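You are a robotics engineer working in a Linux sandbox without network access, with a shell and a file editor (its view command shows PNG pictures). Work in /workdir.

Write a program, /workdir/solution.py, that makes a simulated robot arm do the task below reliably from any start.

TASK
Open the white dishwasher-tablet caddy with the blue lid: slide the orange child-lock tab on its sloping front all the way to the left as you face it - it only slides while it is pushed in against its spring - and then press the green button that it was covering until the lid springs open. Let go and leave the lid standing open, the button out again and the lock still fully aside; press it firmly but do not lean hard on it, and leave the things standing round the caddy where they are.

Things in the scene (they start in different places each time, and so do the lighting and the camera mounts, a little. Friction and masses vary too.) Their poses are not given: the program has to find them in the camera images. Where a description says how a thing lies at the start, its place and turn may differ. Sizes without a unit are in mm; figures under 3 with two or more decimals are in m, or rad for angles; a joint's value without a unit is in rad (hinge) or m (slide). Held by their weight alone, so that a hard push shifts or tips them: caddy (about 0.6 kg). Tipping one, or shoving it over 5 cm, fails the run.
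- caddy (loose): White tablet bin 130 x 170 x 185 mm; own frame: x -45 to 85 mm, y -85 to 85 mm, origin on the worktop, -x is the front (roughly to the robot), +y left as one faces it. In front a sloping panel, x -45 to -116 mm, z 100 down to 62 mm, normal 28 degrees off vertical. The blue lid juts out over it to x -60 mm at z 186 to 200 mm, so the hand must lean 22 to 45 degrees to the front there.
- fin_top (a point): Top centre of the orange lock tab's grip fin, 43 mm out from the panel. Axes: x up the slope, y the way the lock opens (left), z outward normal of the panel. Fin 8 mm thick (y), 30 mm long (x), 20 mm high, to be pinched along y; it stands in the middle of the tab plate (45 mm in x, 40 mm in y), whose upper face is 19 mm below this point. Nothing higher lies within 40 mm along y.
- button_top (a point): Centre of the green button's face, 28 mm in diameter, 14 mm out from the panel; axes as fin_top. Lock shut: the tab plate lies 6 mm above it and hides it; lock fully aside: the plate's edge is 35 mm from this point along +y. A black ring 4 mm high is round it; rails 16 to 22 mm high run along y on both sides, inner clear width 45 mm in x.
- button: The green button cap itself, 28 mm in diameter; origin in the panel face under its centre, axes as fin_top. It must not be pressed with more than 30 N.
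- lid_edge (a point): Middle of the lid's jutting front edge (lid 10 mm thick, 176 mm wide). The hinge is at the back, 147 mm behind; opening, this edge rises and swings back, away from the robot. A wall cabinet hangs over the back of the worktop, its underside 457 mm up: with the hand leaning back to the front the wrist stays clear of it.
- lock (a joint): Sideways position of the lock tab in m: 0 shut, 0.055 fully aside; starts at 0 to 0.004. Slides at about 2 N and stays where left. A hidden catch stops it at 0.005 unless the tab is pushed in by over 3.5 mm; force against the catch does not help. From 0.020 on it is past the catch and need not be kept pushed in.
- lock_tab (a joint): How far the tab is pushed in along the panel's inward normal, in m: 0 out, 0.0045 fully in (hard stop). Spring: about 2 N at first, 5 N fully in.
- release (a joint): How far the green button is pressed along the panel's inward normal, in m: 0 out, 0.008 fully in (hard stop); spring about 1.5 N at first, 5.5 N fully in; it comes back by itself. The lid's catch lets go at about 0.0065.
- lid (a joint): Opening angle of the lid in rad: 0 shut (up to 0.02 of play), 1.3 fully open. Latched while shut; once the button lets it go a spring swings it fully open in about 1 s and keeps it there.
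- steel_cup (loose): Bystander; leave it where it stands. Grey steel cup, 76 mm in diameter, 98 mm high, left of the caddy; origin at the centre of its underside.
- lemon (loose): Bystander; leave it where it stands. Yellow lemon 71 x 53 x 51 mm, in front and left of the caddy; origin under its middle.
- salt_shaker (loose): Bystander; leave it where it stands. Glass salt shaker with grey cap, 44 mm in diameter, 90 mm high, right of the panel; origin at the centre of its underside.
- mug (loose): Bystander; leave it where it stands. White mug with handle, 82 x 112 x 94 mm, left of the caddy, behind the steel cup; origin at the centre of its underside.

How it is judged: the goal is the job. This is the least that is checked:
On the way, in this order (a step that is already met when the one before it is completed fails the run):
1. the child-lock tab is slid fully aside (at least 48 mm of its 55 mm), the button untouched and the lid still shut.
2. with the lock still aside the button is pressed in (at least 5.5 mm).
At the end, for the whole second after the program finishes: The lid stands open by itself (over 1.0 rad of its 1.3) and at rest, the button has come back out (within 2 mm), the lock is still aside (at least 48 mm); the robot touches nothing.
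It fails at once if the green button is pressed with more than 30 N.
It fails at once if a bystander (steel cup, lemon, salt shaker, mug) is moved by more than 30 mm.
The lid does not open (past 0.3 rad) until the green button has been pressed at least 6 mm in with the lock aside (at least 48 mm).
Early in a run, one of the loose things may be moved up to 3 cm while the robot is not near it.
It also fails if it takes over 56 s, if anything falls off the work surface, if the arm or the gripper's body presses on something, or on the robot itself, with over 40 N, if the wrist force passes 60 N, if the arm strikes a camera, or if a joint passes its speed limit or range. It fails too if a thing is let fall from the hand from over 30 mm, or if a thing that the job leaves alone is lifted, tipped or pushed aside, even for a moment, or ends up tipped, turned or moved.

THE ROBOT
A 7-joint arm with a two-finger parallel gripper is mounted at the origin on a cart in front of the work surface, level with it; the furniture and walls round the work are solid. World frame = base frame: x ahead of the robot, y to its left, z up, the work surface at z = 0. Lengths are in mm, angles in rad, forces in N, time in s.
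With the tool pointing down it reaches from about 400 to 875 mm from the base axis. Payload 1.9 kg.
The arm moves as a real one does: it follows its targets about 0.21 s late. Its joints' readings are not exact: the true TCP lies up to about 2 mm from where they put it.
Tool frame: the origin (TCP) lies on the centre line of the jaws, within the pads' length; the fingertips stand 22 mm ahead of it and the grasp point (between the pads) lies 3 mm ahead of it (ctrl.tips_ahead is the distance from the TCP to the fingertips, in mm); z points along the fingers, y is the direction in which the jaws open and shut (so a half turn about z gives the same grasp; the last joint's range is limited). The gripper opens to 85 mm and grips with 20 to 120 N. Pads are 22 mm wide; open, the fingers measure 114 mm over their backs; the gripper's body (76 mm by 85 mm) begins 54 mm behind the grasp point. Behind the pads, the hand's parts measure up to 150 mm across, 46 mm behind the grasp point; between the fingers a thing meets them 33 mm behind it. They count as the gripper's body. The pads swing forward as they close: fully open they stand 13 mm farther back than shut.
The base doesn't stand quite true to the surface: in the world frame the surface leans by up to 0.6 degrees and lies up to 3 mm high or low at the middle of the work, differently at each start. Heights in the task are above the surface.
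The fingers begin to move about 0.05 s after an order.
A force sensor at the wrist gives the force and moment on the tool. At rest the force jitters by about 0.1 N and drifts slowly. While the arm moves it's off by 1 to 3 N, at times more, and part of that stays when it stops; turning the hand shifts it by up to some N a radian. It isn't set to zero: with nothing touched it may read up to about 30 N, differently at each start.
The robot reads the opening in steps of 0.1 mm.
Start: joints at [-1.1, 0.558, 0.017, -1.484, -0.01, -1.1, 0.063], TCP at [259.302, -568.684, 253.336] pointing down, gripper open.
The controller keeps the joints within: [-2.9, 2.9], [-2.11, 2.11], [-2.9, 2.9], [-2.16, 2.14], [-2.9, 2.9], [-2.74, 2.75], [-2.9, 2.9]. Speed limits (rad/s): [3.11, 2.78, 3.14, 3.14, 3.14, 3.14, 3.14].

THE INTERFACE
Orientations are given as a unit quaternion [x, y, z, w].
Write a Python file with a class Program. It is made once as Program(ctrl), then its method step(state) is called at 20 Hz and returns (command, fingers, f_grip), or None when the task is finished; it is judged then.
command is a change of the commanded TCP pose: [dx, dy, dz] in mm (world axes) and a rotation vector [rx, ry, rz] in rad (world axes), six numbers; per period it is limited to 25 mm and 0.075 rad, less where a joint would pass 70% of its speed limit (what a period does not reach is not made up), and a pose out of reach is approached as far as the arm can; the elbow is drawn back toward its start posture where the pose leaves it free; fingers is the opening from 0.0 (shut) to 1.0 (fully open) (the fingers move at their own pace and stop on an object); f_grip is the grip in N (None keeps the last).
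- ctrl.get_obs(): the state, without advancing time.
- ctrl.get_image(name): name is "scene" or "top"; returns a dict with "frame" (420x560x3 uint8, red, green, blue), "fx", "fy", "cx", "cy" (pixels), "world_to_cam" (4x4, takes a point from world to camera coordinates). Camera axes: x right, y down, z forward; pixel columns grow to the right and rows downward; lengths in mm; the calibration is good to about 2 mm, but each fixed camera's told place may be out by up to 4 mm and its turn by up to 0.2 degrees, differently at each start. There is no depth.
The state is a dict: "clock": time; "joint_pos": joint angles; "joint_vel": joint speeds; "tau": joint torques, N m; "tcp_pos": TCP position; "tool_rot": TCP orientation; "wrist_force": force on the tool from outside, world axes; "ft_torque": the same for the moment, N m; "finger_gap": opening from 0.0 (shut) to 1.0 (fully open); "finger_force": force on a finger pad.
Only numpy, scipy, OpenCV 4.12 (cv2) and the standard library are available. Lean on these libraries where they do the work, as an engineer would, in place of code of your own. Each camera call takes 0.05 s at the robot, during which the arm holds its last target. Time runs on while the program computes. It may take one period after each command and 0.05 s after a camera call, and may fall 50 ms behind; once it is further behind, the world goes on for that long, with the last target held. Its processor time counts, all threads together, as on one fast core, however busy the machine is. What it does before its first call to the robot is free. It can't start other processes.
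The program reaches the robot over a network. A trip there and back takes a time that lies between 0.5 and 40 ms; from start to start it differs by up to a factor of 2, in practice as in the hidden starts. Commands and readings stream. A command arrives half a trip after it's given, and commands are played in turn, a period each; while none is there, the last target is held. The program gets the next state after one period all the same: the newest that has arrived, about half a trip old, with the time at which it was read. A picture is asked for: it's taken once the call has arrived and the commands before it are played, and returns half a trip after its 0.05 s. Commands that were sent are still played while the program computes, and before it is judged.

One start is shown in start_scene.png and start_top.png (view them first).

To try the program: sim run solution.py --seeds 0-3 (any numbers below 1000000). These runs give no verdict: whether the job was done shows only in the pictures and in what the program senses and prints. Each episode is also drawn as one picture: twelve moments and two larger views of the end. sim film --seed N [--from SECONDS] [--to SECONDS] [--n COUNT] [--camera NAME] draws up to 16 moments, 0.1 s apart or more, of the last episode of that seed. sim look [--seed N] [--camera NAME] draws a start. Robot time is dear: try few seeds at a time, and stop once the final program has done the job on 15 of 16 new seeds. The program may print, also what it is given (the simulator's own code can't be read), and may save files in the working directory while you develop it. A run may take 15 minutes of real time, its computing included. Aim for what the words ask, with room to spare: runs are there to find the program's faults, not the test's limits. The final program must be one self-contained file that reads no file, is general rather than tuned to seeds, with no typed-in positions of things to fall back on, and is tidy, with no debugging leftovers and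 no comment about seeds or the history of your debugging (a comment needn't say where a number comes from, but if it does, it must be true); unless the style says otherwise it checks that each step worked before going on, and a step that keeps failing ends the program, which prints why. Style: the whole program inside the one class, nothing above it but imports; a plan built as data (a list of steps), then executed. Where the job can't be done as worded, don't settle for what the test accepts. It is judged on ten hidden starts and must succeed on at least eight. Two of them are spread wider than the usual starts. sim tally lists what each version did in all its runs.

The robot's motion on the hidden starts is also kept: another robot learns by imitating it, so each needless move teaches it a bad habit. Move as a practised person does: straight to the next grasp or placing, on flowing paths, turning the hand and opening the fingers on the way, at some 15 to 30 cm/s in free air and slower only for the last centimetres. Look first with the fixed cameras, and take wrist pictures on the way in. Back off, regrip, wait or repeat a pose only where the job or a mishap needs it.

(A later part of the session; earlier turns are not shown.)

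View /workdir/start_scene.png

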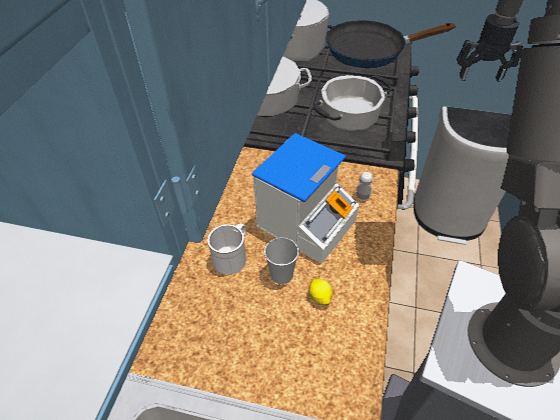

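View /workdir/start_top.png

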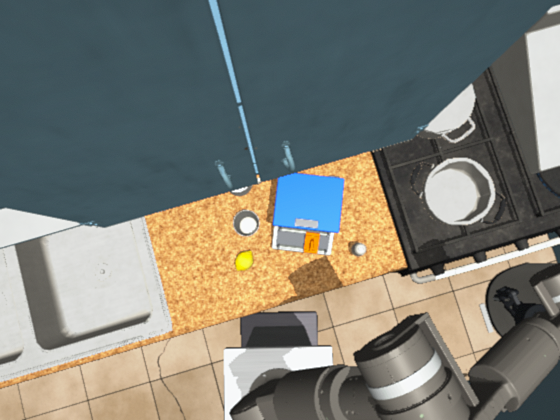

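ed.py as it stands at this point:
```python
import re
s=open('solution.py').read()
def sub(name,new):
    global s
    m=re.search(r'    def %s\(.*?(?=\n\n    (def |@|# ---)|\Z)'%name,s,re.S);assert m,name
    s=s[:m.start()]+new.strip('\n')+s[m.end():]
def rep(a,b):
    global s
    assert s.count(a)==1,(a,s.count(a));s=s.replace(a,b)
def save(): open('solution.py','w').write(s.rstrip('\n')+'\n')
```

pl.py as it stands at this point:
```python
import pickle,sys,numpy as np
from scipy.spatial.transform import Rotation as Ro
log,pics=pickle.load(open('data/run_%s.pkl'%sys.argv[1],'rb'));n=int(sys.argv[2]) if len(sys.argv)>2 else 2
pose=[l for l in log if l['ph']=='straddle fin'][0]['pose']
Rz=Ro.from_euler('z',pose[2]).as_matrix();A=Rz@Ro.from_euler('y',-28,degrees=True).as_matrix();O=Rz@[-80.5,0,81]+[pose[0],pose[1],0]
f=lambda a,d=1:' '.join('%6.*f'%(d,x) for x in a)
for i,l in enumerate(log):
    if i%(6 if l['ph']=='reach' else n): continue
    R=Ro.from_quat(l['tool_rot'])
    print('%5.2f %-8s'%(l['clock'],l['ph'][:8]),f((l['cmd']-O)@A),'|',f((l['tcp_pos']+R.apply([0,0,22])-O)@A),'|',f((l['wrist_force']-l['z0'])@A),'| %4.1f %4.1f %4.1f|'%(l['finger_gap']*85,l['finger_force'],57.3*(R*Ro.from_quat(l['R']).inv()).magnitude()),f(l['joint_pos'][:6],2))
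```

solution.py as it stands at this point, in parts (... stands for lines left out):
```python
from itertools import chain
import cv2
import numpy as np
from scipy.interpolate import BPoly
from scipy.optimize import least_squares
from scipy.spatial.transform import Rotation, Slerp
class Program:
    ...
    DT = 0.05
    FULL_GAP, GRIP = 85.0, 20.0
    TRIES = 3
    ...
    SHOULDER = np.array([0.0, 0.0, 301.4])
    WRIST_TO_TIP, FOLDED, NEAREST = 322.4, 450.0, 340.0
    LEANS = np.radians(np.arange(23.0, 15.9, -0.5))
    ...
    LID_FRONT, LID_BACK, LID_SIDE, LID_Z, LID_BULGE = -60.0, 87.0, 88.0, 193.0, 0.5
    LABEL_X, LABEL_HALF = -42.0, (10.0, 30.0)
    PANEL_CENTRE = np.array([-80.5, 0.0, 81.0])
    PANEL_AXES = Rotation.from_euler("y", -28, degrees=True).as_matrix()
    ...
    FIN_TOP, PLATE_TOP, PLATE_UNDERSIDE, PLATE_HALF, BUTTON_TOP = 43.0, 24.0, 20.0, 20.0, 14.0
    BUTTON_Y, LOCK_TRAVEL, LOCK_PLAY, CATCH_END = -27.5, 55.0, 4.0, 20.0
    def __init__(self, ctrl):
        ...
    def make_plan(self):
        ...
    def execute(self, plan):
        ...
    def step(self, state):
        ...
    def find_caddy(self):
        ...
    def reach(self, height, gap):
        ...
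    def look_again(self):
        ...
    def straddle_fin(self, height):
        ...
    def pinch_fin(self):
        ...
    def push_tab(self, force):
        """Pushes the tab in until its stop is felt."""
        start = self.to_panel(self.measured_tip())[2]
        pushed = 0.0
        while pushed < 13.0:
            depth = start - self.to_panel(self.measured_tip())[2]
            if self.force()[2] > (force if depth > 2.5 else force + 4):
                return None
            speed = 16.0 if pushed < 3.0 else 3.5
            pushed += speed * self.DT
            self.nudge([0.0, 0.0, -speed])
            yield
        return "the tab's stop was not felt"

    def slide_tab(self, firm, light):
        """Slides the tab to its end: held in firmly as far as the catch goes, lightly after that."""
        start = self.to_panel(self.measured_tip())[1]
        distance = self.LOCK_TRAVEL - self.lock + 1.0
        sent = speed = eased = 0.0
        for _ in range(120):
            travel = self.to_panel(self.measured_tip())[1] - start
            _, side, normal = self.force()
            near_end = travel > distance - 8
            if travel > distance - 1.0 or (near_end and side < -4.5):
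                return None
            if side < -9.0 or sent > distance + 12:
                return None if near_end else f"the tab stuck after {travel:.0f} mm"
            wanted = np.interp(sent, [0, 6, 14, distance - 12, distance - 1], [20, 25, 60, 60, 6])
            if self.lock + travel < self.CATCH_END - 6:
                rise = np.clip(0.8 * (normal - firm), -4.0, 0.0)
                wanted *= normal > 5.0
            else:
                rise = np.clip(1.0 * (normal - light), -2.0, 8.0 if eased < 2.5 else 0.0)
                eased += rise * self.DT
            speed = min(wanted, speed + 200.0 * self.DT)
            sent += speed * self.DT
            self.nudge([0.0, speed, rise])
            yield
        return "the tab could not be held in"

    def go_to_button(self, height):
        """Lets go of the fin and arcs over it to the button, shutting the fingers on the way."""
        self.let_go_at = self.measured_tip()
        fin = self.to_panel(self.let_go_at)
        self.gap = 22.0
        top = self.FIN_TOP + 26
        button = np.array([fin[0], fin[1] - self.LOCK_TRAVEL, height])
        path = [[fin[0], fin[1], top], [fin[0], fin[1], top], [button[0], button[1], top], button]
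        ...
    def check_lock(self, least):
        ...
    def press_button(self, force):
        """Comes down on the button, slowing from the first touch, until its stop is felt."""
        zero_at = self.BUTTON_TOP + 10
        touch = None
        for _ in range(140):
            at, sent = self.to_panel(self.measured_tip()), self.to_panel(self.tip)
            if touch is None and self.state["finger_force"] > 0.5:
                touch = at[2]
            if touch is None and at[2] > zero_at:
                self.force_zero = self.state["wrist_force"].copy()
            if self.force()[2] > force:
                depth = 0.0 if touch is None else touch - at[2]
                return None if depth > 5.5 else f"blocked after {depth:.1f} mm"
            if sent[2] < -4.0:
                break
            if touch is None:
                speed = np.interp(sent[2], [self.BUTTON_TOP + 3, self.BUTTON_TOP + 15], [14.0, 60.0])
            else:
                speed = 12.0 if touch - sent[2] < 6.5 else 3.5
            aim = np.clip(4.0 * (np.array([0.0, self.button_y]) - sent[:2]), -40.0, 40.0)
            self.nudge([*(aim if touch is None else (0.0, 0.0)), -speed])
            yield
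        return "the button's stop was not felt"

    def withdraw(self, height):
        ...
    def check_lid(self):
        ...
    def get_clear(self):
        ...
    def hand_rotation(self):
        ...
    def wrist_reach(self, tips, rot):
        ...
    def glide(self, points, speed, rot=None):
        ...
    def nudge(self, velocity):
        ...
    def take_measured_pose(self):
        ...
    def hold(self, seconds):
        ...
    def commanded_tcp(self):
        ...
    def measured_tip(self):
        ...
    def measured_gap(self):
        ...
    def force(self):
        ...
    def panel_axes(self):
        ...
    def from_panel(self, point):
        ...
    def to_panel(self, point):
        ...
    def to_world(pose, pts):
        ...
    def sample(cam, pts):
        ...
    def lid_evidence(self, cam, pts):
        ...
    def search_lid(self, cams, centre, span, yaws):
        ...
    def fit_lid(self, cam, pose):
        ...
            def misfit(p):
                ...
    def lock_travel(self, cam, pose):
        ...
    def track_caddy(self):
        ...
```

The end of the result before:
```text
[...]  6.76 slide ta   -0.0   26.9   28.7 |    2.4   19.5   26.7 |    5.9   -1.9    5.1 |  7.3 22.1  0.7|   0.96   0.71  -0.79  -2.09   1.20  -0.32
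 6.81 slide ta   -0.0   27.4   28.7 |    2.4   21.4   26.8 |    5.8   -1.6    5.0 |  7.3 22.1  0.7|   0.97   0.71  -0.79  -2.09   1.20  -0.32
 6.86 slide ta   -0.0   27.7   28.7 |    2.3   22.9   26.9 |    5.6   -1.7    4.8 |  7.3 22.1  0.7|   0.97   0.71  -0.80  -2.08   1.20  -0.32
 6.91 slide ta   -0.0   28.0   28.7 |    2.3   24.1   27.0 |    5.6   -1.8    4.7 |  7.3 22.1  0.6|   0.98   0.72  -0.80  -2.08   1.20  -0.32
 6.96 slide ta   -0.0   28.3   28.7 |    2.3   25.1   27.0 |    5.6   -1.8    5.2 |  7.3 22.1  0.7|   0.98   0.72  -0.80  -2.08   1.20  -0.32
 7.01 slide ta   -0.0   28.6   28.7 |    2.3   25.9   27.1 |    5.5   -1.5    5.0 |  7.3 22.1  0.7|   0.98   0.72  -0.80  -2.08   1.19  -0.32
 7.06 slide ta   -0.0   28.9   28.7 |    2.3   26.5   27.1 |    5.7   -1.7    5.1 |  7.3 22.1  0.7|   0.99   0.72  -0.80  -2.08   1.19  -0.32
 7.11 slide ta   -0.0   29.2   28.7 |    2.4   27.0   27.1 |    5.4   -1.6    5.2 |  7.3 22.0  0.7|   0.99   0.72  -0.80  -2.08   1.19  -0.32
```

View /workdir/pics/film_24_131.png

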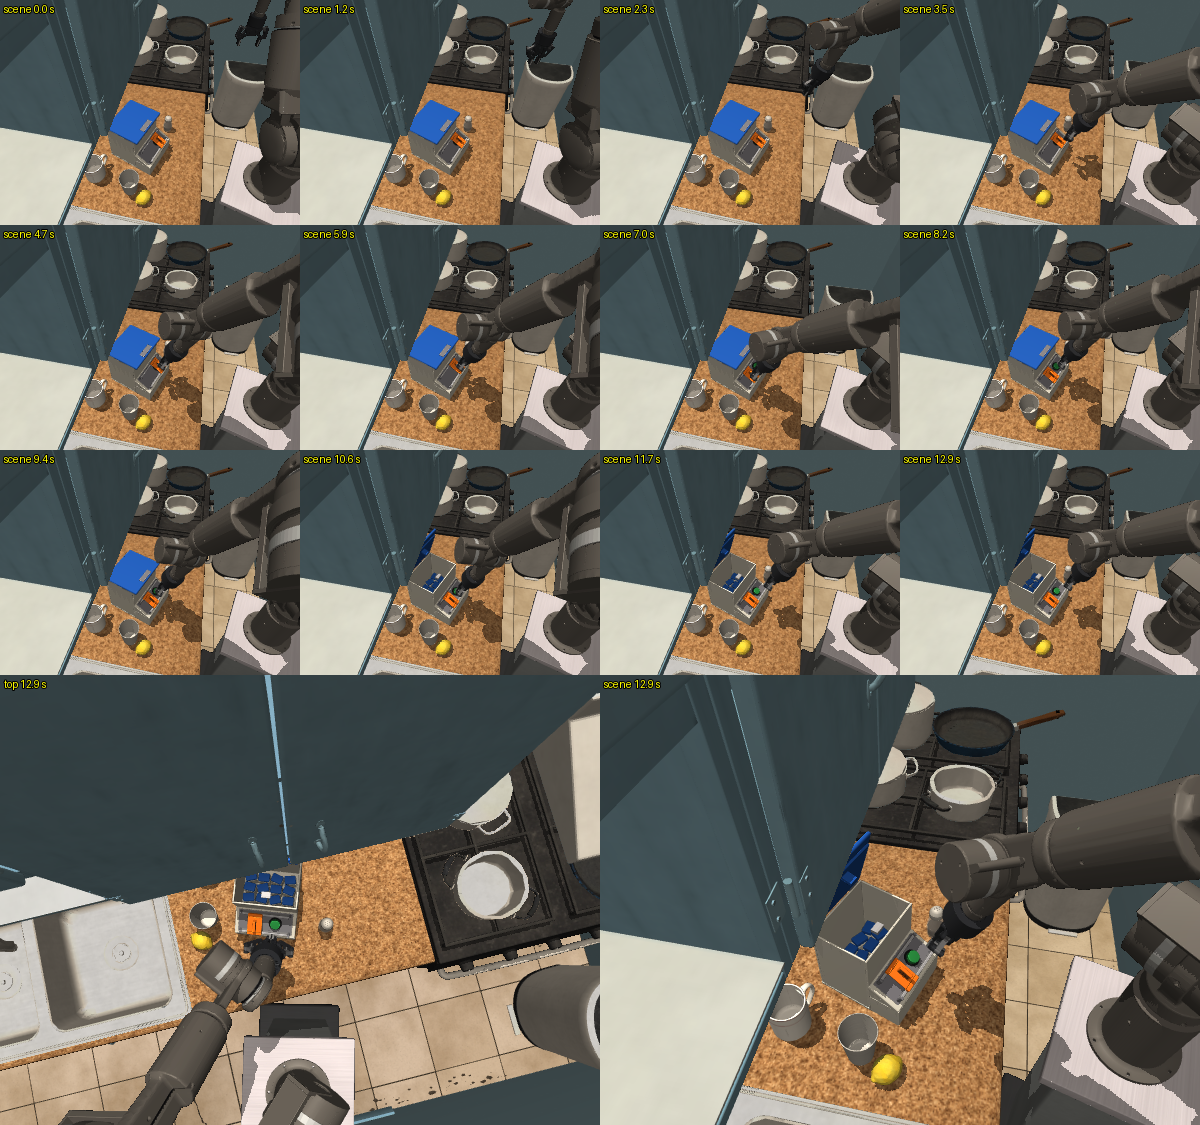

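```bash
cd /workdir; cat > e3.py <<'E'
from ed import *
rep("speed = 16.0 if pushed < 3.0 else 3.5","speed = 16.0 if pushed < 3.9 and self.force()[2] < 4.5 else 3.5")
sub('slide_tab','''
    def slide_tab(self, firm, light):
        """Slides the tab to its end: held in firmly as far as the catch goes, lightly after that."""
        start = self.to_panel(self.measured_tip())[1]
        distance = self.LOCK_TRAVEL - self.lock + 0.5
        # With the elbow swung out, joints that reverse at the start lag and the hand dips into the
        # panel. It is raised by this much per mm of the first stretch to make up for that.
        dip = np.interp(self.state["joint_pos"][2], [-0.6, 0.1], [0.2, 0.0])
        sent = speed = eased = 0.0
        for _ in range(120):
            travel = self.to_panel(self.measured_tip())[1] - start
            _, side, normal = self.force()
            if travel > distance - 1.5 or (travel > distance - 4 and side < -3.3):
                return None
            if side < -9.0 or sent > distance + 12:
                return None if travel > distance - 8 else f"the tab stuck after {travel:.0f} mm"
            at_catch = self.lock + travel < self.CATCH_END / 2      # the arm's lag covers the rest
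            wanted = np.interp(sent, [0, 8, 16, distance - 8, distance], [20, 22, 60, 60, 10])
            speed = 0.0 if at_catch and normal < 4.5 else min(wanted, speed + 200.0 * self.DT)
            if at_catch:
                rise = np.clip(0.8 * (normal - firm), -4.0, 0.0) + (dip * speed if sent < 10 else 0.0)
            else:
                rise = np.clip(0.6 * (normal - light), -2.0, 6.0 if eased < 1.5 else 0.0)
                eased += rise * self.DT
            sent += speed * self.DT
            self.nudge([0.0, speed, rise])
            yield
        return "the tab could not be held in"
''')
rep("[self.BUTTON_TOP + 3, self.BUTTON_TOP + 15], [14.0, 60.0]","[self.BUTTON_TOP + 3, self.BUTTON_TOP + 13], [16.0, 60.0]")
rep("12.0 if touch - sent[2] < 6.5","12.0 if touch - sent[2] < 7.0")
save()
E
python3 e3.py; cat solution.py wrap.txt > dev.py; sim run dev.py --seeds 1,2,131,200,201 | grep -v drawn
```

```text
seed 1: ran (12.47 s)
  peaks (forces smoothed over 0.04 s; joint_speed as a share of its limit): {'wrist_N': 27.1, 'joint_speed': 0.17}
  printed:
    look again moved [0. 0. 0.] 3.5
    check lock moved [0.9 5.6 0.5] 55.0
    Done: the lock is aside and the lid stands open.
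    578_96 42 lean 23.0 lock0 3.5 cover (np.float64(0.0), np.float64(0.85))
    push tab in 10 [ 0.7 -2.7  2.6] [ 3.2 -0.4  5.2]
    slide tab 40 [ 0.5 -2.1  4.9] [ 5.   1.1 28.4]
    press button 32 [-0.4 -0.3 -0.3] [0.4 0.9 6.2]
    withdraw 26 [-0.6 -1.7 -0.3] [ 1.7  1.5 11.8]
seed 2: ran (12.52 s)
  peaks (forces smoothed over 0.04 s; joint_speed as a share of its limit): {'wrist_N': 28.15, 'joint_speed': 0.46}
  printed:
    look again moved [-0.  0. -0.] 2.5
    check lock moved [ 4.4  2.  -0.6] 54.5
    Done: the lock is aside and the lid stands open.
    535_-134 -25 lean 23.0 lock0 1.5 cover (np.float64(0.3416666666666667), np.float64(0.525))
    push tab in 15 [-0.3 -2.1  2.4] [ 3.  -0.1  4.8]
    slide tab 32 [ 0.6 -3.3  4.5] [ 4.4 -0.7 28. ]
    press button 45 [-0.7 -1.3 -0.5] [4.8 1.6 6.7]
    withdraw 26 [-0.1 -1.7 -1.1] [ 3.7  1.8 13.3]
seed 131: ran (12.32 s)
  peaks (forces smoothed over 0.04 s; joint_speed as a share of its limit): {'wrist_N': 30.74, 'joint_speed': 0.56}
  printed:
    look again moved [ 0. -0. -0.] 0.5
    check lock moved [ 1.6  1.5 -0. ] 54.0
    Done: the lock is aside and the lid stands open.
    550_93 -5 lean 23.0 lock0 0.75 cover (np.float64(0.225), np.float64(0.7583333333333333))
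    push tab in 12 [ 0.4 -1.7  2.3] [3.5 0.2 5.6]
    slide tab 32 [ 2.1 -2.2  5.1] [ 7.   0.3 30.7]
    press button 33 [-0.  -0.4 -0.1] [4.9 1.8 6. ]
    withdraw 26 [-0.5 -1.  -0.4] [ 6.4  2.7 16.7]
seed 200: ran (11.97 s)
  peaks (forces smoothed over 0.04 s; joint_speed as a share of its limit): {'wrist_N': 25.12, 'joint_speed': 0.52}
  printed:
    look again moved [-0.  0. -0.] 2.0
    check lock moved [ 2.1 -1.3  1.1] 56.5
    Done: the lock is aside and the lid stands open.
    600_50 -12 lean 23.0 lock0 0.0 cover (np.float64(0.2), np.float64(0.7458333333333333))
    push tab in 11 [ 0.6 -0.6  2.2] [2.8 2.7 5. ]
    slide tab 32 [ 1.2 -2.   4.8] [ 4.6  2.5 25.5]
    press button 32 [-0.9 -0.2 -0.2] [4.6 2.9 5.6]
    withdraw 26 [-0.8 -1.6 -0.9] [ 5.7  3.3 15.6]
seed 201: ran (12.02 s)
  peaks (forces smoothed over 0.04 s; joint_speed as a share of its limit): {'wrist_N': 18.32, 'joint_speed': 0.35}
  printed:
    look again moved [-0. -0.  0.] 4.0
    check lock moved [ 2.2  2.3 -0.1] 55.0
    Done: the lock is aside and the lid stands open.
    610_-11 6 lean 23.0 lock0 3.0 cover (np.float64(0.21666666666666667), np.float64(0.75))
    push tab in 12 [-0.2 -0.9  2.1] [0.7 0.8 5.3]
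    slide tab 31 [-0.2 -2.1  4.5] [ 3.7  0.5 18.6]
    press button 37 [-0.1 -0.3 -0.1] [0.9 0.8 5.7]
    withdraw 26 [-0.4 -0.7 -0.5] [ 3.2  1.1 11.7]
5 run
```

```bash
cd /workdir; python3 pl.py 535_-134 1 | grep -E "slide|press|withd|check" | awk 'NR<=24||NR%2'; echo; python3 pl.py 578_96 2 | grep -E "pinch|push|slide|press"; sim film --seed 2 --from 6.4 --to 12.4 --n 16 --camera scene
```

```text
 4.91 slide ta   -0.0  -25.5   25.3 |    0.5  -26.3   26.8 |    0.6   -0.8    9.1 |  7.1 23.2  0.1|   0.35   0.64  -0.75  -2.15   1.38  -0.34
 4.96 slide ta   -0.0  -24.5   25.5 |    0.7  -26.3   26.7 |    0.9   -0.7   11.3 |  7.1 23.5  0.1|   0.35   0.64  -0.75  -2.15   1.38  -0.34
 5.01 slide ta   -0.0  -23.5   25.7 |    0.8  -26.3   26.6 |    1.4   -0.8   12.6 |  7.1 23.7  0.1|   0.35   0.64  -0.75  -2.15   1.38  -0.34
 5.06 slide ta   -0.0  -22.4   25.9 |    0.9  -26.3   26.5 |    1.3   -0.6   13.1 |  7.1 23.7  0.1|   0.35   0.64  -0.75  -2.15   1.38  -0.34
 5.11 slide ta   -0.0  -21.4   26.1 |    1.0  -26.3   26.4 |    1.7   -0.9   14.3 |  7.1 23.9  0.1|   0.35   0.64  -0.75  -2.15   1.38  -0.34
 5.16 slide ta   -0.0  -20.3   26.3 |    1.1  -26.3   26.3 |    2.0   -0.9   16.8 |  7.1 24.1  0.2|   0.35   0.64  -0.75  -2.15   1.38  -0.34
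 5.21 slide ta   -0.0  -19.3   26.6 |    1.3  -26.1   26.1 |    2.6   -2.4   18.2 |  7.1 24.3  0.3|   0.35   0.64  -0.75  -2.15   1.38  -0.34
 5.26 slide ta   -0.0  -18.2   26.8 |    1.4  -25.2   26.0 |    3.4   -2.1   21.4 |  7.1 24.7  0.4|   0.35   0.64  -0.75  -2.15   1.38  -0.34
 5.31 slide ta   -0.0  -17.1   27.0 |    1.4  -23.7   25.9 |    3.5   -2.0   24.6 |  7.1 25.1  0.5|   0.35   0.64  -0.75  -2.15   1.38  -0.34
 5.36 slide ta   -0.0  -15.8   27.3 |    1.4  -21.9   25.8 |    4.4   -2.1   28.0 |  7.1 25.5  0.5|   0.36   0.64  -0.75  -2.15   1.38  -0.34
 5.41 slide ta   -0.0  -14.2   27.3 |    1.5  -20.2   25.8 |    4.0   -1.8   27.1 |  7.1 25.4  0.6|   0.36   0.64  -0.75  -2.15   1.38  -0.34
 5.46 slide ta   -0.0  -12.1   27.3 |    1.6  -18.9   26.0 |    3.3   -1.9   20.8 |  7.1 24.7  0.7|   0.36   0.64  -0.75  -2.15   1.38  -0.34
 5.51 slide ta   -0.0   -9.6   27.3 |    1.6  -17.8   26.1 |    3.5   -2.3   15.1 |  7.1 24.0  0.7|   0.37   0.65  -0.75  -2.14   1.37  -0.34
 5.56 slide ta   -0.0   -6.7   27.5 |    1.6  -16.5   26.1 |    3.1   -2.0   13.4 |  7.1 23.7  0.7|   0.37   0.65  -0.75  -2.14   1.37  -0.34
 5.61 slide ta   -0.0   -3.7   27.7 |    1.6  -15.0   26.2 |    3.5   -2.0   12.2 |  7.1 23.6  0.7|   0.38   0.65  -0.76  -2.14   1.37  -0.34
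 5.66 slide ta   -0.0   -0.7   27.9 |    1.6  -13.2   26.2 |    3.3   -2.2   10.5 |  7.1 23.5  0.7|   0.39   0.65  -0.76  -2.14   1.37  -0.34
 5.71 slide ta   -0.0    2.3   28.0 |    1.6  -11.2   26.3 |    3.7   -2.1    8.4 |  7.1 23.2  0.7|   0.40   0.65  -0.76  -2.14   1.36  -0.34
 5.76 slide ta   -0.0    5.3   28.0 |    1.7   -8.9   26.3 |    3.3   -2.3    6.3 |  7.1 22.9  0.7|   0.40   0.66  -0.76  -2.14   1.36  -0.34
 5.81 slide ta   -0.0    8.3   28.0 |    1.7   -6.4   26.4 |    2.5   -1.9    4.5 |  7.1 22.8  0.7|   0.41   0.66  -0.77  -2.14   1.36  -0.34
 5.86 slide ta   -0.0   11.3   28.0 |    1.7   -3.8   26.5 |    2.3   -2.7    4.8 |  7.1 22.8  0.7|   0.43   0.66  -0.77  -2.13   1.35  -0.34
 5.91 slide ta   -0.0   14.3   28.0 |    1.7   -1.2   26.5 |    2.2   -2.4    4.8 |  7.1 22.7  0.7|   0.44   0.67  -0.77  -2.13   1.35  -0.34
 5.96 slide ta   -0.0   17.3   28.0 |    1.7    1.5   26.6 |    0.8   -1.9    4.7 |  7.1 22.7  0.7|   0.45   0.67  -0.78  -2.13   1.35  -0.34
 6.01 slide ta   -0.0   20.3   28.0 |    1.7    4.3   26.6 |    2.3   -2.2    4.6 |  7.1 22.7  0.7|   0.46   0.67  -0.78  -2.13   1.34  -0.34
 6.06 slide ta   -0.0   23.2   28.0 |    1.7    7.3   26.7 |    1.8   -2.3    5.2 |  7.1 22.7  0.6|   0.47   0.68  -0.79  -2.13   1.34  -0.34
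 6.11 slide ta   -0.0   25.2   28.0 |    1.7   10.3   26.8 |    1.9   -2.0    4.7 |  7.1 22.7  0.6|   0.48   0.68  -0.79  -2.12   1.33  -0.34
 6.21 slide ta   -0.0   27.5   28.0 |    1.7   16.3   26.8 |    2.0   -1.9    4.7 |  7.1 22.7  0.6|   0.50   0.69  -0.80  -2.12   1.33  -0.34
 6.31 slide ta   -0.0   28.7   28.0 |    1.7   21.3   26.7 |    2.4   -1.6    5.3 |  7.1 22.8  0.6|   0.52   0.69  -0.80  -2.11   1.32  -0.35
 6.41 slide ta   -0.0   29.7   28.0 |    1.7   24.6   26.7 |    3.0   -2.9    5.0 |  7.1 22.8  0.5|   0.53   0.70  -0.81  -2.11   1.32  -0.35
 7.56 press bu    2.0  -28.6   27.0 |    7.0  -23.7   41.6 |    0.0    0.0    0.0 |  0.0  0.0  0.7|   0.43   0.65  -0.84  -2.13   1.33  -0.40
 7.71 press bu    2.2  -28.4   21.4 |    7.4  -26.8   35.7 |    0.0    0.0    0.0 |  0.0  0.0  0.7|   0.39   0.65  -0.82  -2.14   1.36  -0.39
 7.81 press bu    2.3  -28.4   17.7 |    6.1  -27.0   31.3 |    0.0    0.0    0.0 |  0.0  0.0  0.6|   0.38   0.66  -0.80  -2.14   1.38  -0.38
 7.91 press bu    2.4  -28.3   15.5 |    4.6  -27.3   26.0 |    0.0    0.0    0.0 |  0.0  0.0  0.4|   0.36   0.66  -0.79  -2.14   1.40  -0.38
 8.01 press bu    2.4  -28.3   13.9 |    3.3  -28.1   21.4 |    0.2    0.2    0.1 |  0.0  0.0  0.2|   0.34   0.67  -0.77  -2.14   1.42  -0.37
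 8.11 press bu    2.4  -28.3   12.3 |    2.5  -28.7   18.3 |    0.6    0.3    0.1 |  0.0  0.0  0.1|   0.33   0.67  -0.76  -2.14   1.43  -0.37
 8.21 press bu    2.5  -28.3   10.7 |    2.2  -28.9   16.2 |   -0.1    0.1   -0.2 |  0.0  0.0  0.0|   0.33   0.67  -0.76  -2.14   1.44  -0.36
 8.31 press bu    2.5  -28.3    9.1 |    1.8  -29.0   14.4 |   -0.1    0.4   -0.3 |  0.0  0.0  0.0|   0.32   0.68  -0.75  -2.14   1.45  -0.36
 8.41 press bu    2.5  -28.3    7.5 |    1.5  -29.0   12.7 |    0.3    0.2   -0.2 |  0.0  0.0  0.1|   0.31   0.68  -0.75  -2.14   1.46  -0.36
 8.51 press bu    2.5  -28.3    6.1 |    1.1  -29.1   11.1 |    0.6    0.2    1.4 |  0.0  0.9  0.1|   0.31   0.68  -0.74  -2.14   1.46  -0.36
 8.61 press bu    2.5  -28.3    4.9 |    0.8  -29.1    9.6 |    3.2    1.1    2.6 | -0.0  1.6  0.1|   0.30   0.68  -0.74  -2.14   1.47  -0.36
 8.71 press bu    2.5  -28.3    3.7 |    0.5  -29.2    8.2 |    4.0    1.4    3.5 | -0.0  2.0  0.1|   0.30   0.68  -0.73  -2.14   1.48  -0.36
 8.81 press bu    2.5  -28.3    3.3 |    0.2  -29.3    6.9 |    4.8    1.4    4.3 | -0.0  2.3  0.2|   0.30   0.68  -0.73  -2.14   1.48  -0.36
 8.91 press bu    2.5  -28.3    3.0 |    0.2  -29.3    5.8 |    1.7    0.8    5.0 | -0.0  2.5  0.2|   0.29   0.69  -0.73  -2.14   1.49  -0.36
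 9.01 press bu    2.5  -28.3    2.6 |    0.2  -29.3    5.0 |    2.0    1.0    5.2 | -0.0  2.7  0.2|   0.29   0.69  -0.73  -2.14   1.49  -0.36
 9.11 press bu    2.5  -28.3    2.3 |    0.2  -29.3    4.5 |    1.9    0.9    4.4 | -0.0  2.3  0.2|   0.29   0.69  -0.72  -2.14   1.49  -0.35
 9.21 press bu    2.5  -28.3    1.9 |    0.3  -29.3    4.1 |   -0.1    0.3    4.3 | -0.0  2.4  0.2|   0.29   0.69  -0.72  -2.14   1.50  -0.35
 9.31 press bu    2.5  -28.3    1.6 |    0.9  -29.3    3.6 |   -0.4   -0.3    4.7 | -0.0  2.4  0.1|   0.29   0.69  -0.72  -2.14   1.50  -0.35
 9.41 press bu    2.5  -28.3    1.2 |    1.8  -29.1    3.1 |   -0.5   -0.5    4.8 | -0.0  2.4  0.1|   0.29   0.69  -0.72  -2.13   1.50  -0.35
 9.51 press bu    2.5  -28.3    0.9 |    2.4  -29.0    2.6 |   -0.3   -1.0    4.8 | -0.0  2.4  0.1|   0.28   0.69  -0.72  -2.13   1.50  -0.35
 9.61 press bu    2.5  -28.3    0.5 |    2.7  -28.9    2.2 |   -0.3   -1.0    5.0 | -0.0  2.5  0.1|   0.28   0.69  -0.72  -2.13   1.50  -0.35
 9.71 press bu    2.5  -28.3    0.2 |    2.9  -28.8    1.9 |   -0.1   -1.2    5.0 | -0.0  2.6  0.1|   0.28   0.69  -0.72  -2.13   1.50  -0.35
 9.81 press bu    2.5  -28.3   -0.2 |    3.0  -28.7    1.5 |   -0.1   -1.1    6.7 | -0.0  3.5  0.1|   0.28   0.69  -0.72  -2.13   1.51  -0.35
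 9.91 withdraw    2.5  -28.3    0.7 |    3.2  -28.7    1.2 |    0.4   -0.8   11.9 | -0.0  6.0  0.1|   0.28   0.69  -0.72  -2.13   1.51  -0.35
10.01 withdraw    2.5  -28.3    6.2 |    3.3  -28.8    1.1 |    1.2   -0.4   13.3 | -0.0  6.7  0.1|   0.28   0.69  -0.72  -2.13   1.51  -0.35
10.11 withdraw    2.5  -28.2   17.7 |    3.3  -28.7    1.1 |    1.4   -1.0   13.0 | -0.0  6.7  0.3|   0.28   0.69  -0.72  -2.13   1.51  -0.35
10.21 withdraw    2.5  -28.1   32.4 |    3.0  -28.7    2.8 |    3.7    1.8    3.5 | -0.0  2.1  0.6|   0.29   0.69  -0.72  -2.13   1.50  -0.35
10.31 withdraw    2.5  -28.1   47.4 |    3.4  -28.6   10.1 |   -0.1   -0.1   -1.1 |  0.0  0.0  0.5|   0.32   0.69  -0.75  -2.13   1.46  -0.36
10.41 withdraw    2.5  -28.0   62.4 |    5.4  -27.9   21.7 |   -0.1   -0.2   -0.4 |  0.0  0.0  0.5|   0.36   0.68  -0.79  -2.13   1.42  -0.38
10.51 withdraw    2.5  -27.9   75.1 |    7.4  -27.0   35.4 |    0.2    0.4   -0.2 |  0.0  0.0  0.5|   0.41   0.67  -0.84  -2.13   1.37  -0.40
10.61 withdraw    2.5  -27.9   82.1 |    8.8  -26.2   49.5 |    0.3    0.1   -0.7 |  0.0  0.0  0.5|   0.46   0.66  -0.90  -2.13   1.33  -0.43
10.71 withdraw    2.5  -27.9   83.7 |    9.8  -25.8   62.2 |    0.3    1.0    0.0 |  0.0  0.0  0.6|   0.51   0.66  -0.94  -2.13   1.29  -0.45
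10.81 withdraw    2.5  -27.9   83.7 |   10.3  -25.5   71.2 |    0.1    0.3    0.1 |  0.0  0.0  0.7|   0.54   0.65  -0.98  -2.13   1.26  -0.46
10.91 withdraw    2.5  -27.9   83.7 |    8.1  -26.3   77.2 |    0.3   -0.1    0.1 |  0.0  0.0  0.5|   0.56   0.65  -1.00  -2.13   1.24  -0.47
11.01 withdraw    2.5  -27.9   83.7 |    5.9  -27.3   80.7 |    0.3   -0.0    0.0 |  0.0  0.0  0.3|   0.57   0.64  -1.01  -2.14   1.23  -0.48
11.11 withdraw    2.5  -27.9   83.7 |    4.8  -27.6   82.4 |   -0.1    0.2    0.2 |  0.0  0.0  0.2|   0.58   0.64  -1.02  -2.14   1.23  -0.48

 4.26 pinch fi   -0.0  -24.0   31.0 |    0.4  -23.6   33.2 |   -0.2   -0.1    0.2 | 28.0  0.0  0.1|  -0.30   0.45   0.25  -2.11   0.54  -0.36
 4.36 pinch fi   -0.0  -24.0   31.0 |    0.5  -24.2   32.8 |   -0.1    0.1    0.3 | 21.2  0.0  0.1|  -0.29   0.45   0.25  -2.11   0.54  -0.36
 4.46 pinch fi   -0.0  -24.0   31.0 |    0.7  -24.7   32.6 |   -0.5   -1.1    1.6 | 14.3  0.6  0.2|  -0.29   0.45   0.25  -2.11   0.54  -0.36
 4.56 push tab    0.0  -24.0   30.2 |    0.8  -25.2   32.5 |    1.4   -0.4    2.6 |  7.4 17.0  0.2|  -0.29   0.45   0.24  -2.11   0.55  -0.36
 4.66 push tab    0.0  -24.0   28.6 |    0.8  -25.1   32.2 |    0.9   -1.3    2.8 |  7.3 21.0  0.2|  -0.29   0.45   0.24  -2.11   0.55  -0.36
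 4.76 push tab    0.0  -24.0   27.0 |    0.8  -25.1   31.5 |    1.5   -2.7    3.5 |  7.3 21.1  0.2|  -0.29   0.45   0.24  -2.11   0.55  -0.36
 4.86 push tab    0.0  -24.0   26.6 |    0.7  -24.7   30.3 |    2.4   -2.0    4.2 |  7.3 21.1  0.1|  -0.28   0.45   0.24  -2.11   0.56  -0.36
 4.96 push tab    0.0  -24.0   26.3 |    0.7  -24.5   28.9 |    2.9   -1.4    4.8 |  7.3 21.2  0.1|  -0.28   0.46   0.24  -2.11   0.56  -0.35
 5.06 slide ta    0.0  -23.5   26.0 |    0.7  -24.3   28.0 |    3.3   -1.2    7.4 |  7.3 21.5  0.1|  -0.28   0.46   0.24  -2.11   0.56  -0.35
 5.16 slide ta    0.0  -21.5   26.0 |    0.6  -24.4   27.7 |    4.5    1.1   20.0 |  7.3 23.1  0.1|  -0.28   0.46   0.23  -2.11   0.56  -0.35
 5.26 slide ta    0.0  -19.4   26.0 |    0.7  -24.3   27.7 |    3.5   -0.1   21.8 |  7.3 23.3  0.1|  -0.28   0.46   0.23  -2.11   0.57  -0.35
 5.36 slide ta    0.0  -17.3   26.0 |    1.2  -24.1   27.5 |    3.2   -1.7   18.9 |  7.3 22.8  0.2|  -0.27   0.46   0.23  -2.11   0.57  -0.35
 5.46 slide ta    0.0  -15.1   26.0 |    2.0  -23.1   27.1 |    2.7   -1.6   17.0 |  7.3 22.6  0.3|  -0.27   0.46   0.23  -2.11   0.58  -0.35
 5.56 slide ta    0.0  -12.2   26.0 |    2.9  -22.1   26.7 |    2.4   -1.8   14.6 |  7.3 22.2  0.4|  -0.26   0.46   0.22  -2.11   0.58  -0.35
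 5.66 slide ta    0.0   -7.6   26.0 |    3.9  -20.9   26.2 |    1.3   -1.5   11.9 |  7.3 21.9  0.4|  -0.26   0.46   0.22  -2.11   0.59  -0.35
 5.76 slide ta    0.0   -1.7   26.0 |    4.8  -19.0   25.6 |    2.3   -1.6   16.2 |  7.3 22.4  0.5|  -0.25   0.46   0.21  -2.11   0.60  -0.34
 5.86 slide ta    0.0    4.3   26.6 |    4.7  -15.8   25.4 |    5.0   -2.1   27.7 |  7.3 23.9  0.5|  -0.24   0.46   0.20  -2.11   0.61  -0.34
 5.96 slide ta    0.0   10.3   27.2 |    4.8  -10.7   25.5 |    4.0   -1.6   22.3 |  7.3 23.3  0.5|  -0.22   0.46   0.19  -2.12   0.63  -0.34
 6.06 slide ta    0.0   16.3   27.5 |    4.8   -4.7   25.7 |    4.1   -2.1   17.5 |  7.3 22.6  0.5|  -0.20   0.45   0.17  -2.12   0.65  -0.34
 6.16 slide ta    0.0   22.3   27.5 |    4.8    1.2   25.8 |    3.4   -1.7   10.8 |  7.3 21.8  0.5|  -0.18   0.45   0.15  -2.13   0.68  -0.34
 6.26 slide ta    0.0   26.2   27.5 |    4.8    6.7   25.9 |    3.1   -1.3    9.3 |  7.3 21.6  0.6|  -0.15   0.45   0.13  -2.13   0.71  -0.34
 6.36 slide ta    0.0   28.0   27.5 |    4.8   11.6   26.0 |    2.9   -1.6    7.8 |  7.3 21.5  0.7|  -0.12   0.45   0.10  -2.13   0.74  -0.34
 6.46 slide ta    0.0   29.0   27.5 |    4.8   16.2   26.0 |    2.9   -1.4    8.3 |  7.3 21.5  0.6|  -0.10   0.45   0.08  -2.13   0.77  -0.34
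 6.56 slide ta    0.0   30.0   27.5 |    4.8   19.2   26.0 |    2.6   -1.4    7.1 |  7.3 21.4  0.6|  -0.08   0.45   0.06  -2.13   0.78  -0.35
 6.66 slide ta    0.0   31.0   27.5 |    4.8   21.2   26.1 |    1.8   -1.5    5.3 |  7.3 21.2  0.6|  -0.07   0.45   0.05  -2.14   0.80  -0.35
 6.76 slide ta    0.0   32.0   27.5 |    4.8   22.6   26.2 |    1.7   -1.5    5.4 |  7.3 21.1  0.6|  -0.06   0.45   0.04  -2.14   0.80  -0.35
 6.86 slide ta    0.0   33.0   27.5 |    4.8   23.7   26.3 |    1.7   -1.3    5.0 |  7.3 21.1  0.7|  -0.06   0.45   0.04  -2.14   0.81  -0.35
 6.96 slide ta    0.0   34.0   27.5 |    4.8   24.9   26.4 |    3.2   -1.1    5.2 |  7.3 21.1  0.6|  -0.05   0.45   0.03  -2.14   0.82  -0.35
 8.16 press bu    4.6  -28.7   27.0 |    1.2  -24.9   41.0 |    0.0    0.0    0.0 |  0.0  0.0  0.4|  -0.09   0.48  -0.04  -2.03   0.74  -0.48
 8.31 press bu    4.5  -28.6   21.2 |    3.0  -27.4   33.3 |    0.0    0.0    0.0 |  0.0  0.0  0.2|  -0.09   0.49  -0.03  -2.03   0.75  -0.46
 8.41 press bu    4.3  -28.6   17.3 |    4.4  -28.6   30.1 |    0.0    0.0    0.0 |  0.0  0.0  0.1|  -0.10   0.50  -0.02  -2.02   0.76  -0.46
 8.51 press bu    4.3  -28.6   14.9 |    4.9  -28.8   25.5 |    0.0    0.0    0.0 |  0.0  0.0  0.1|  -0.10   0.51  -0.02  -2.02   0.76  -0.45
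 8.61 press bu    4.2  -28.6   13.3 |    4.7  -28.6   21.0 |    0.1    0.1   -0.3 |  0.0  0.0  0.1|  -0.10   0.52  -0.01  -2.02   0.77  -0.44
 8.71 press bu    4.2  -28.6   11.7 |    4.4  -28.6   17.7 |   -0.1   -0.3   -0.0 |  0.0  0.0  0.1|  -0.10   0.52  -0.01  -2.02   0.77  -0.43
 8.81 press bu    4.2  -28.6   10.1 |    4.5  -28.8   15.5 |    0.2   -0.3    0.0 |  0.0  0.0  0.1|  -0.10   0.53  -0.00  -2.02   0.78  -0.43
 8.91 press bu    4.2  -28.6    8.7 |    4.6  -28.9   13.7 |   -0.4    0.2    2.1 |  0.0  1.0  0.1|  -0.10   0.53  -0.00  -2.02   0.78  -0.43
 9.01 press bu    4.2  -28.6    7.5 |    4.5  -28.9   12.1 |   -0.2    0.6    3.2 | -0.0  1.6  0.1|  -0.10   0.53   0.00  -2.02   0.78  -0.42
 9.11 press bu    4.2  -28.6    6.3 |    4.5  -28.9   10.6 |   -0.0    0.4    4.3 | -0.0  2.0  0.1|  -0.11   0.53   0.00  -2.02   0.78  -0.42
 9.21 press bu    4.2  -28.6    5.9 |    4.5  -28.9    9.2 |    0.3    0.6    5.0 | -0.0  2.3  0.1|  -0.11   0.54   0.01  -2.02   0.79  -0.42
 9.31 press bu    4.2  -28.6    5.6 |    4.5  -28.9    8.1 |    0.4    0.8    5.3 | -0.0  2.6  0.1|  -0.11   0.54   0.01  -2.02   0.79  -0.41
 9.41 press bu    4.2  -28.6    5.2 |    4.5  -28.9    7.3 |    0.4    0.9    5.3 | -0.0  2.6  0.1|  -0.11   0.54   0.01  -2.02   0.79  -0.41
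 9.51 press bu    4.2  -28.6    4.9 |    4.5  -28.9    6.8 |    0.1    0.7    5.0 | -0.0  2.4  0.1|  -0.11   0.54   0.01  -2.02   0.79  -0.41
 9.61 press bu    4.2  -28.6    4.5 |    4.5  -28.9    6.4 |    0.2    0.8    5.2 | -0.0  2.5  0.1|  -0.11   0.54   0.01  -2.02   0.79  -0.41
 9.71 press bu    4.2  -28.6    4.2 |    4.5  -28.9    6.0 |    0.3    0.8    5.4 | -0.0  2.6  0.1|  -0.11   0.54   0.01  -2.02   0.79  -0.41
picture: /workdir/pics/part_0_2.png
```

View /workdir/pics/part_0_2.png

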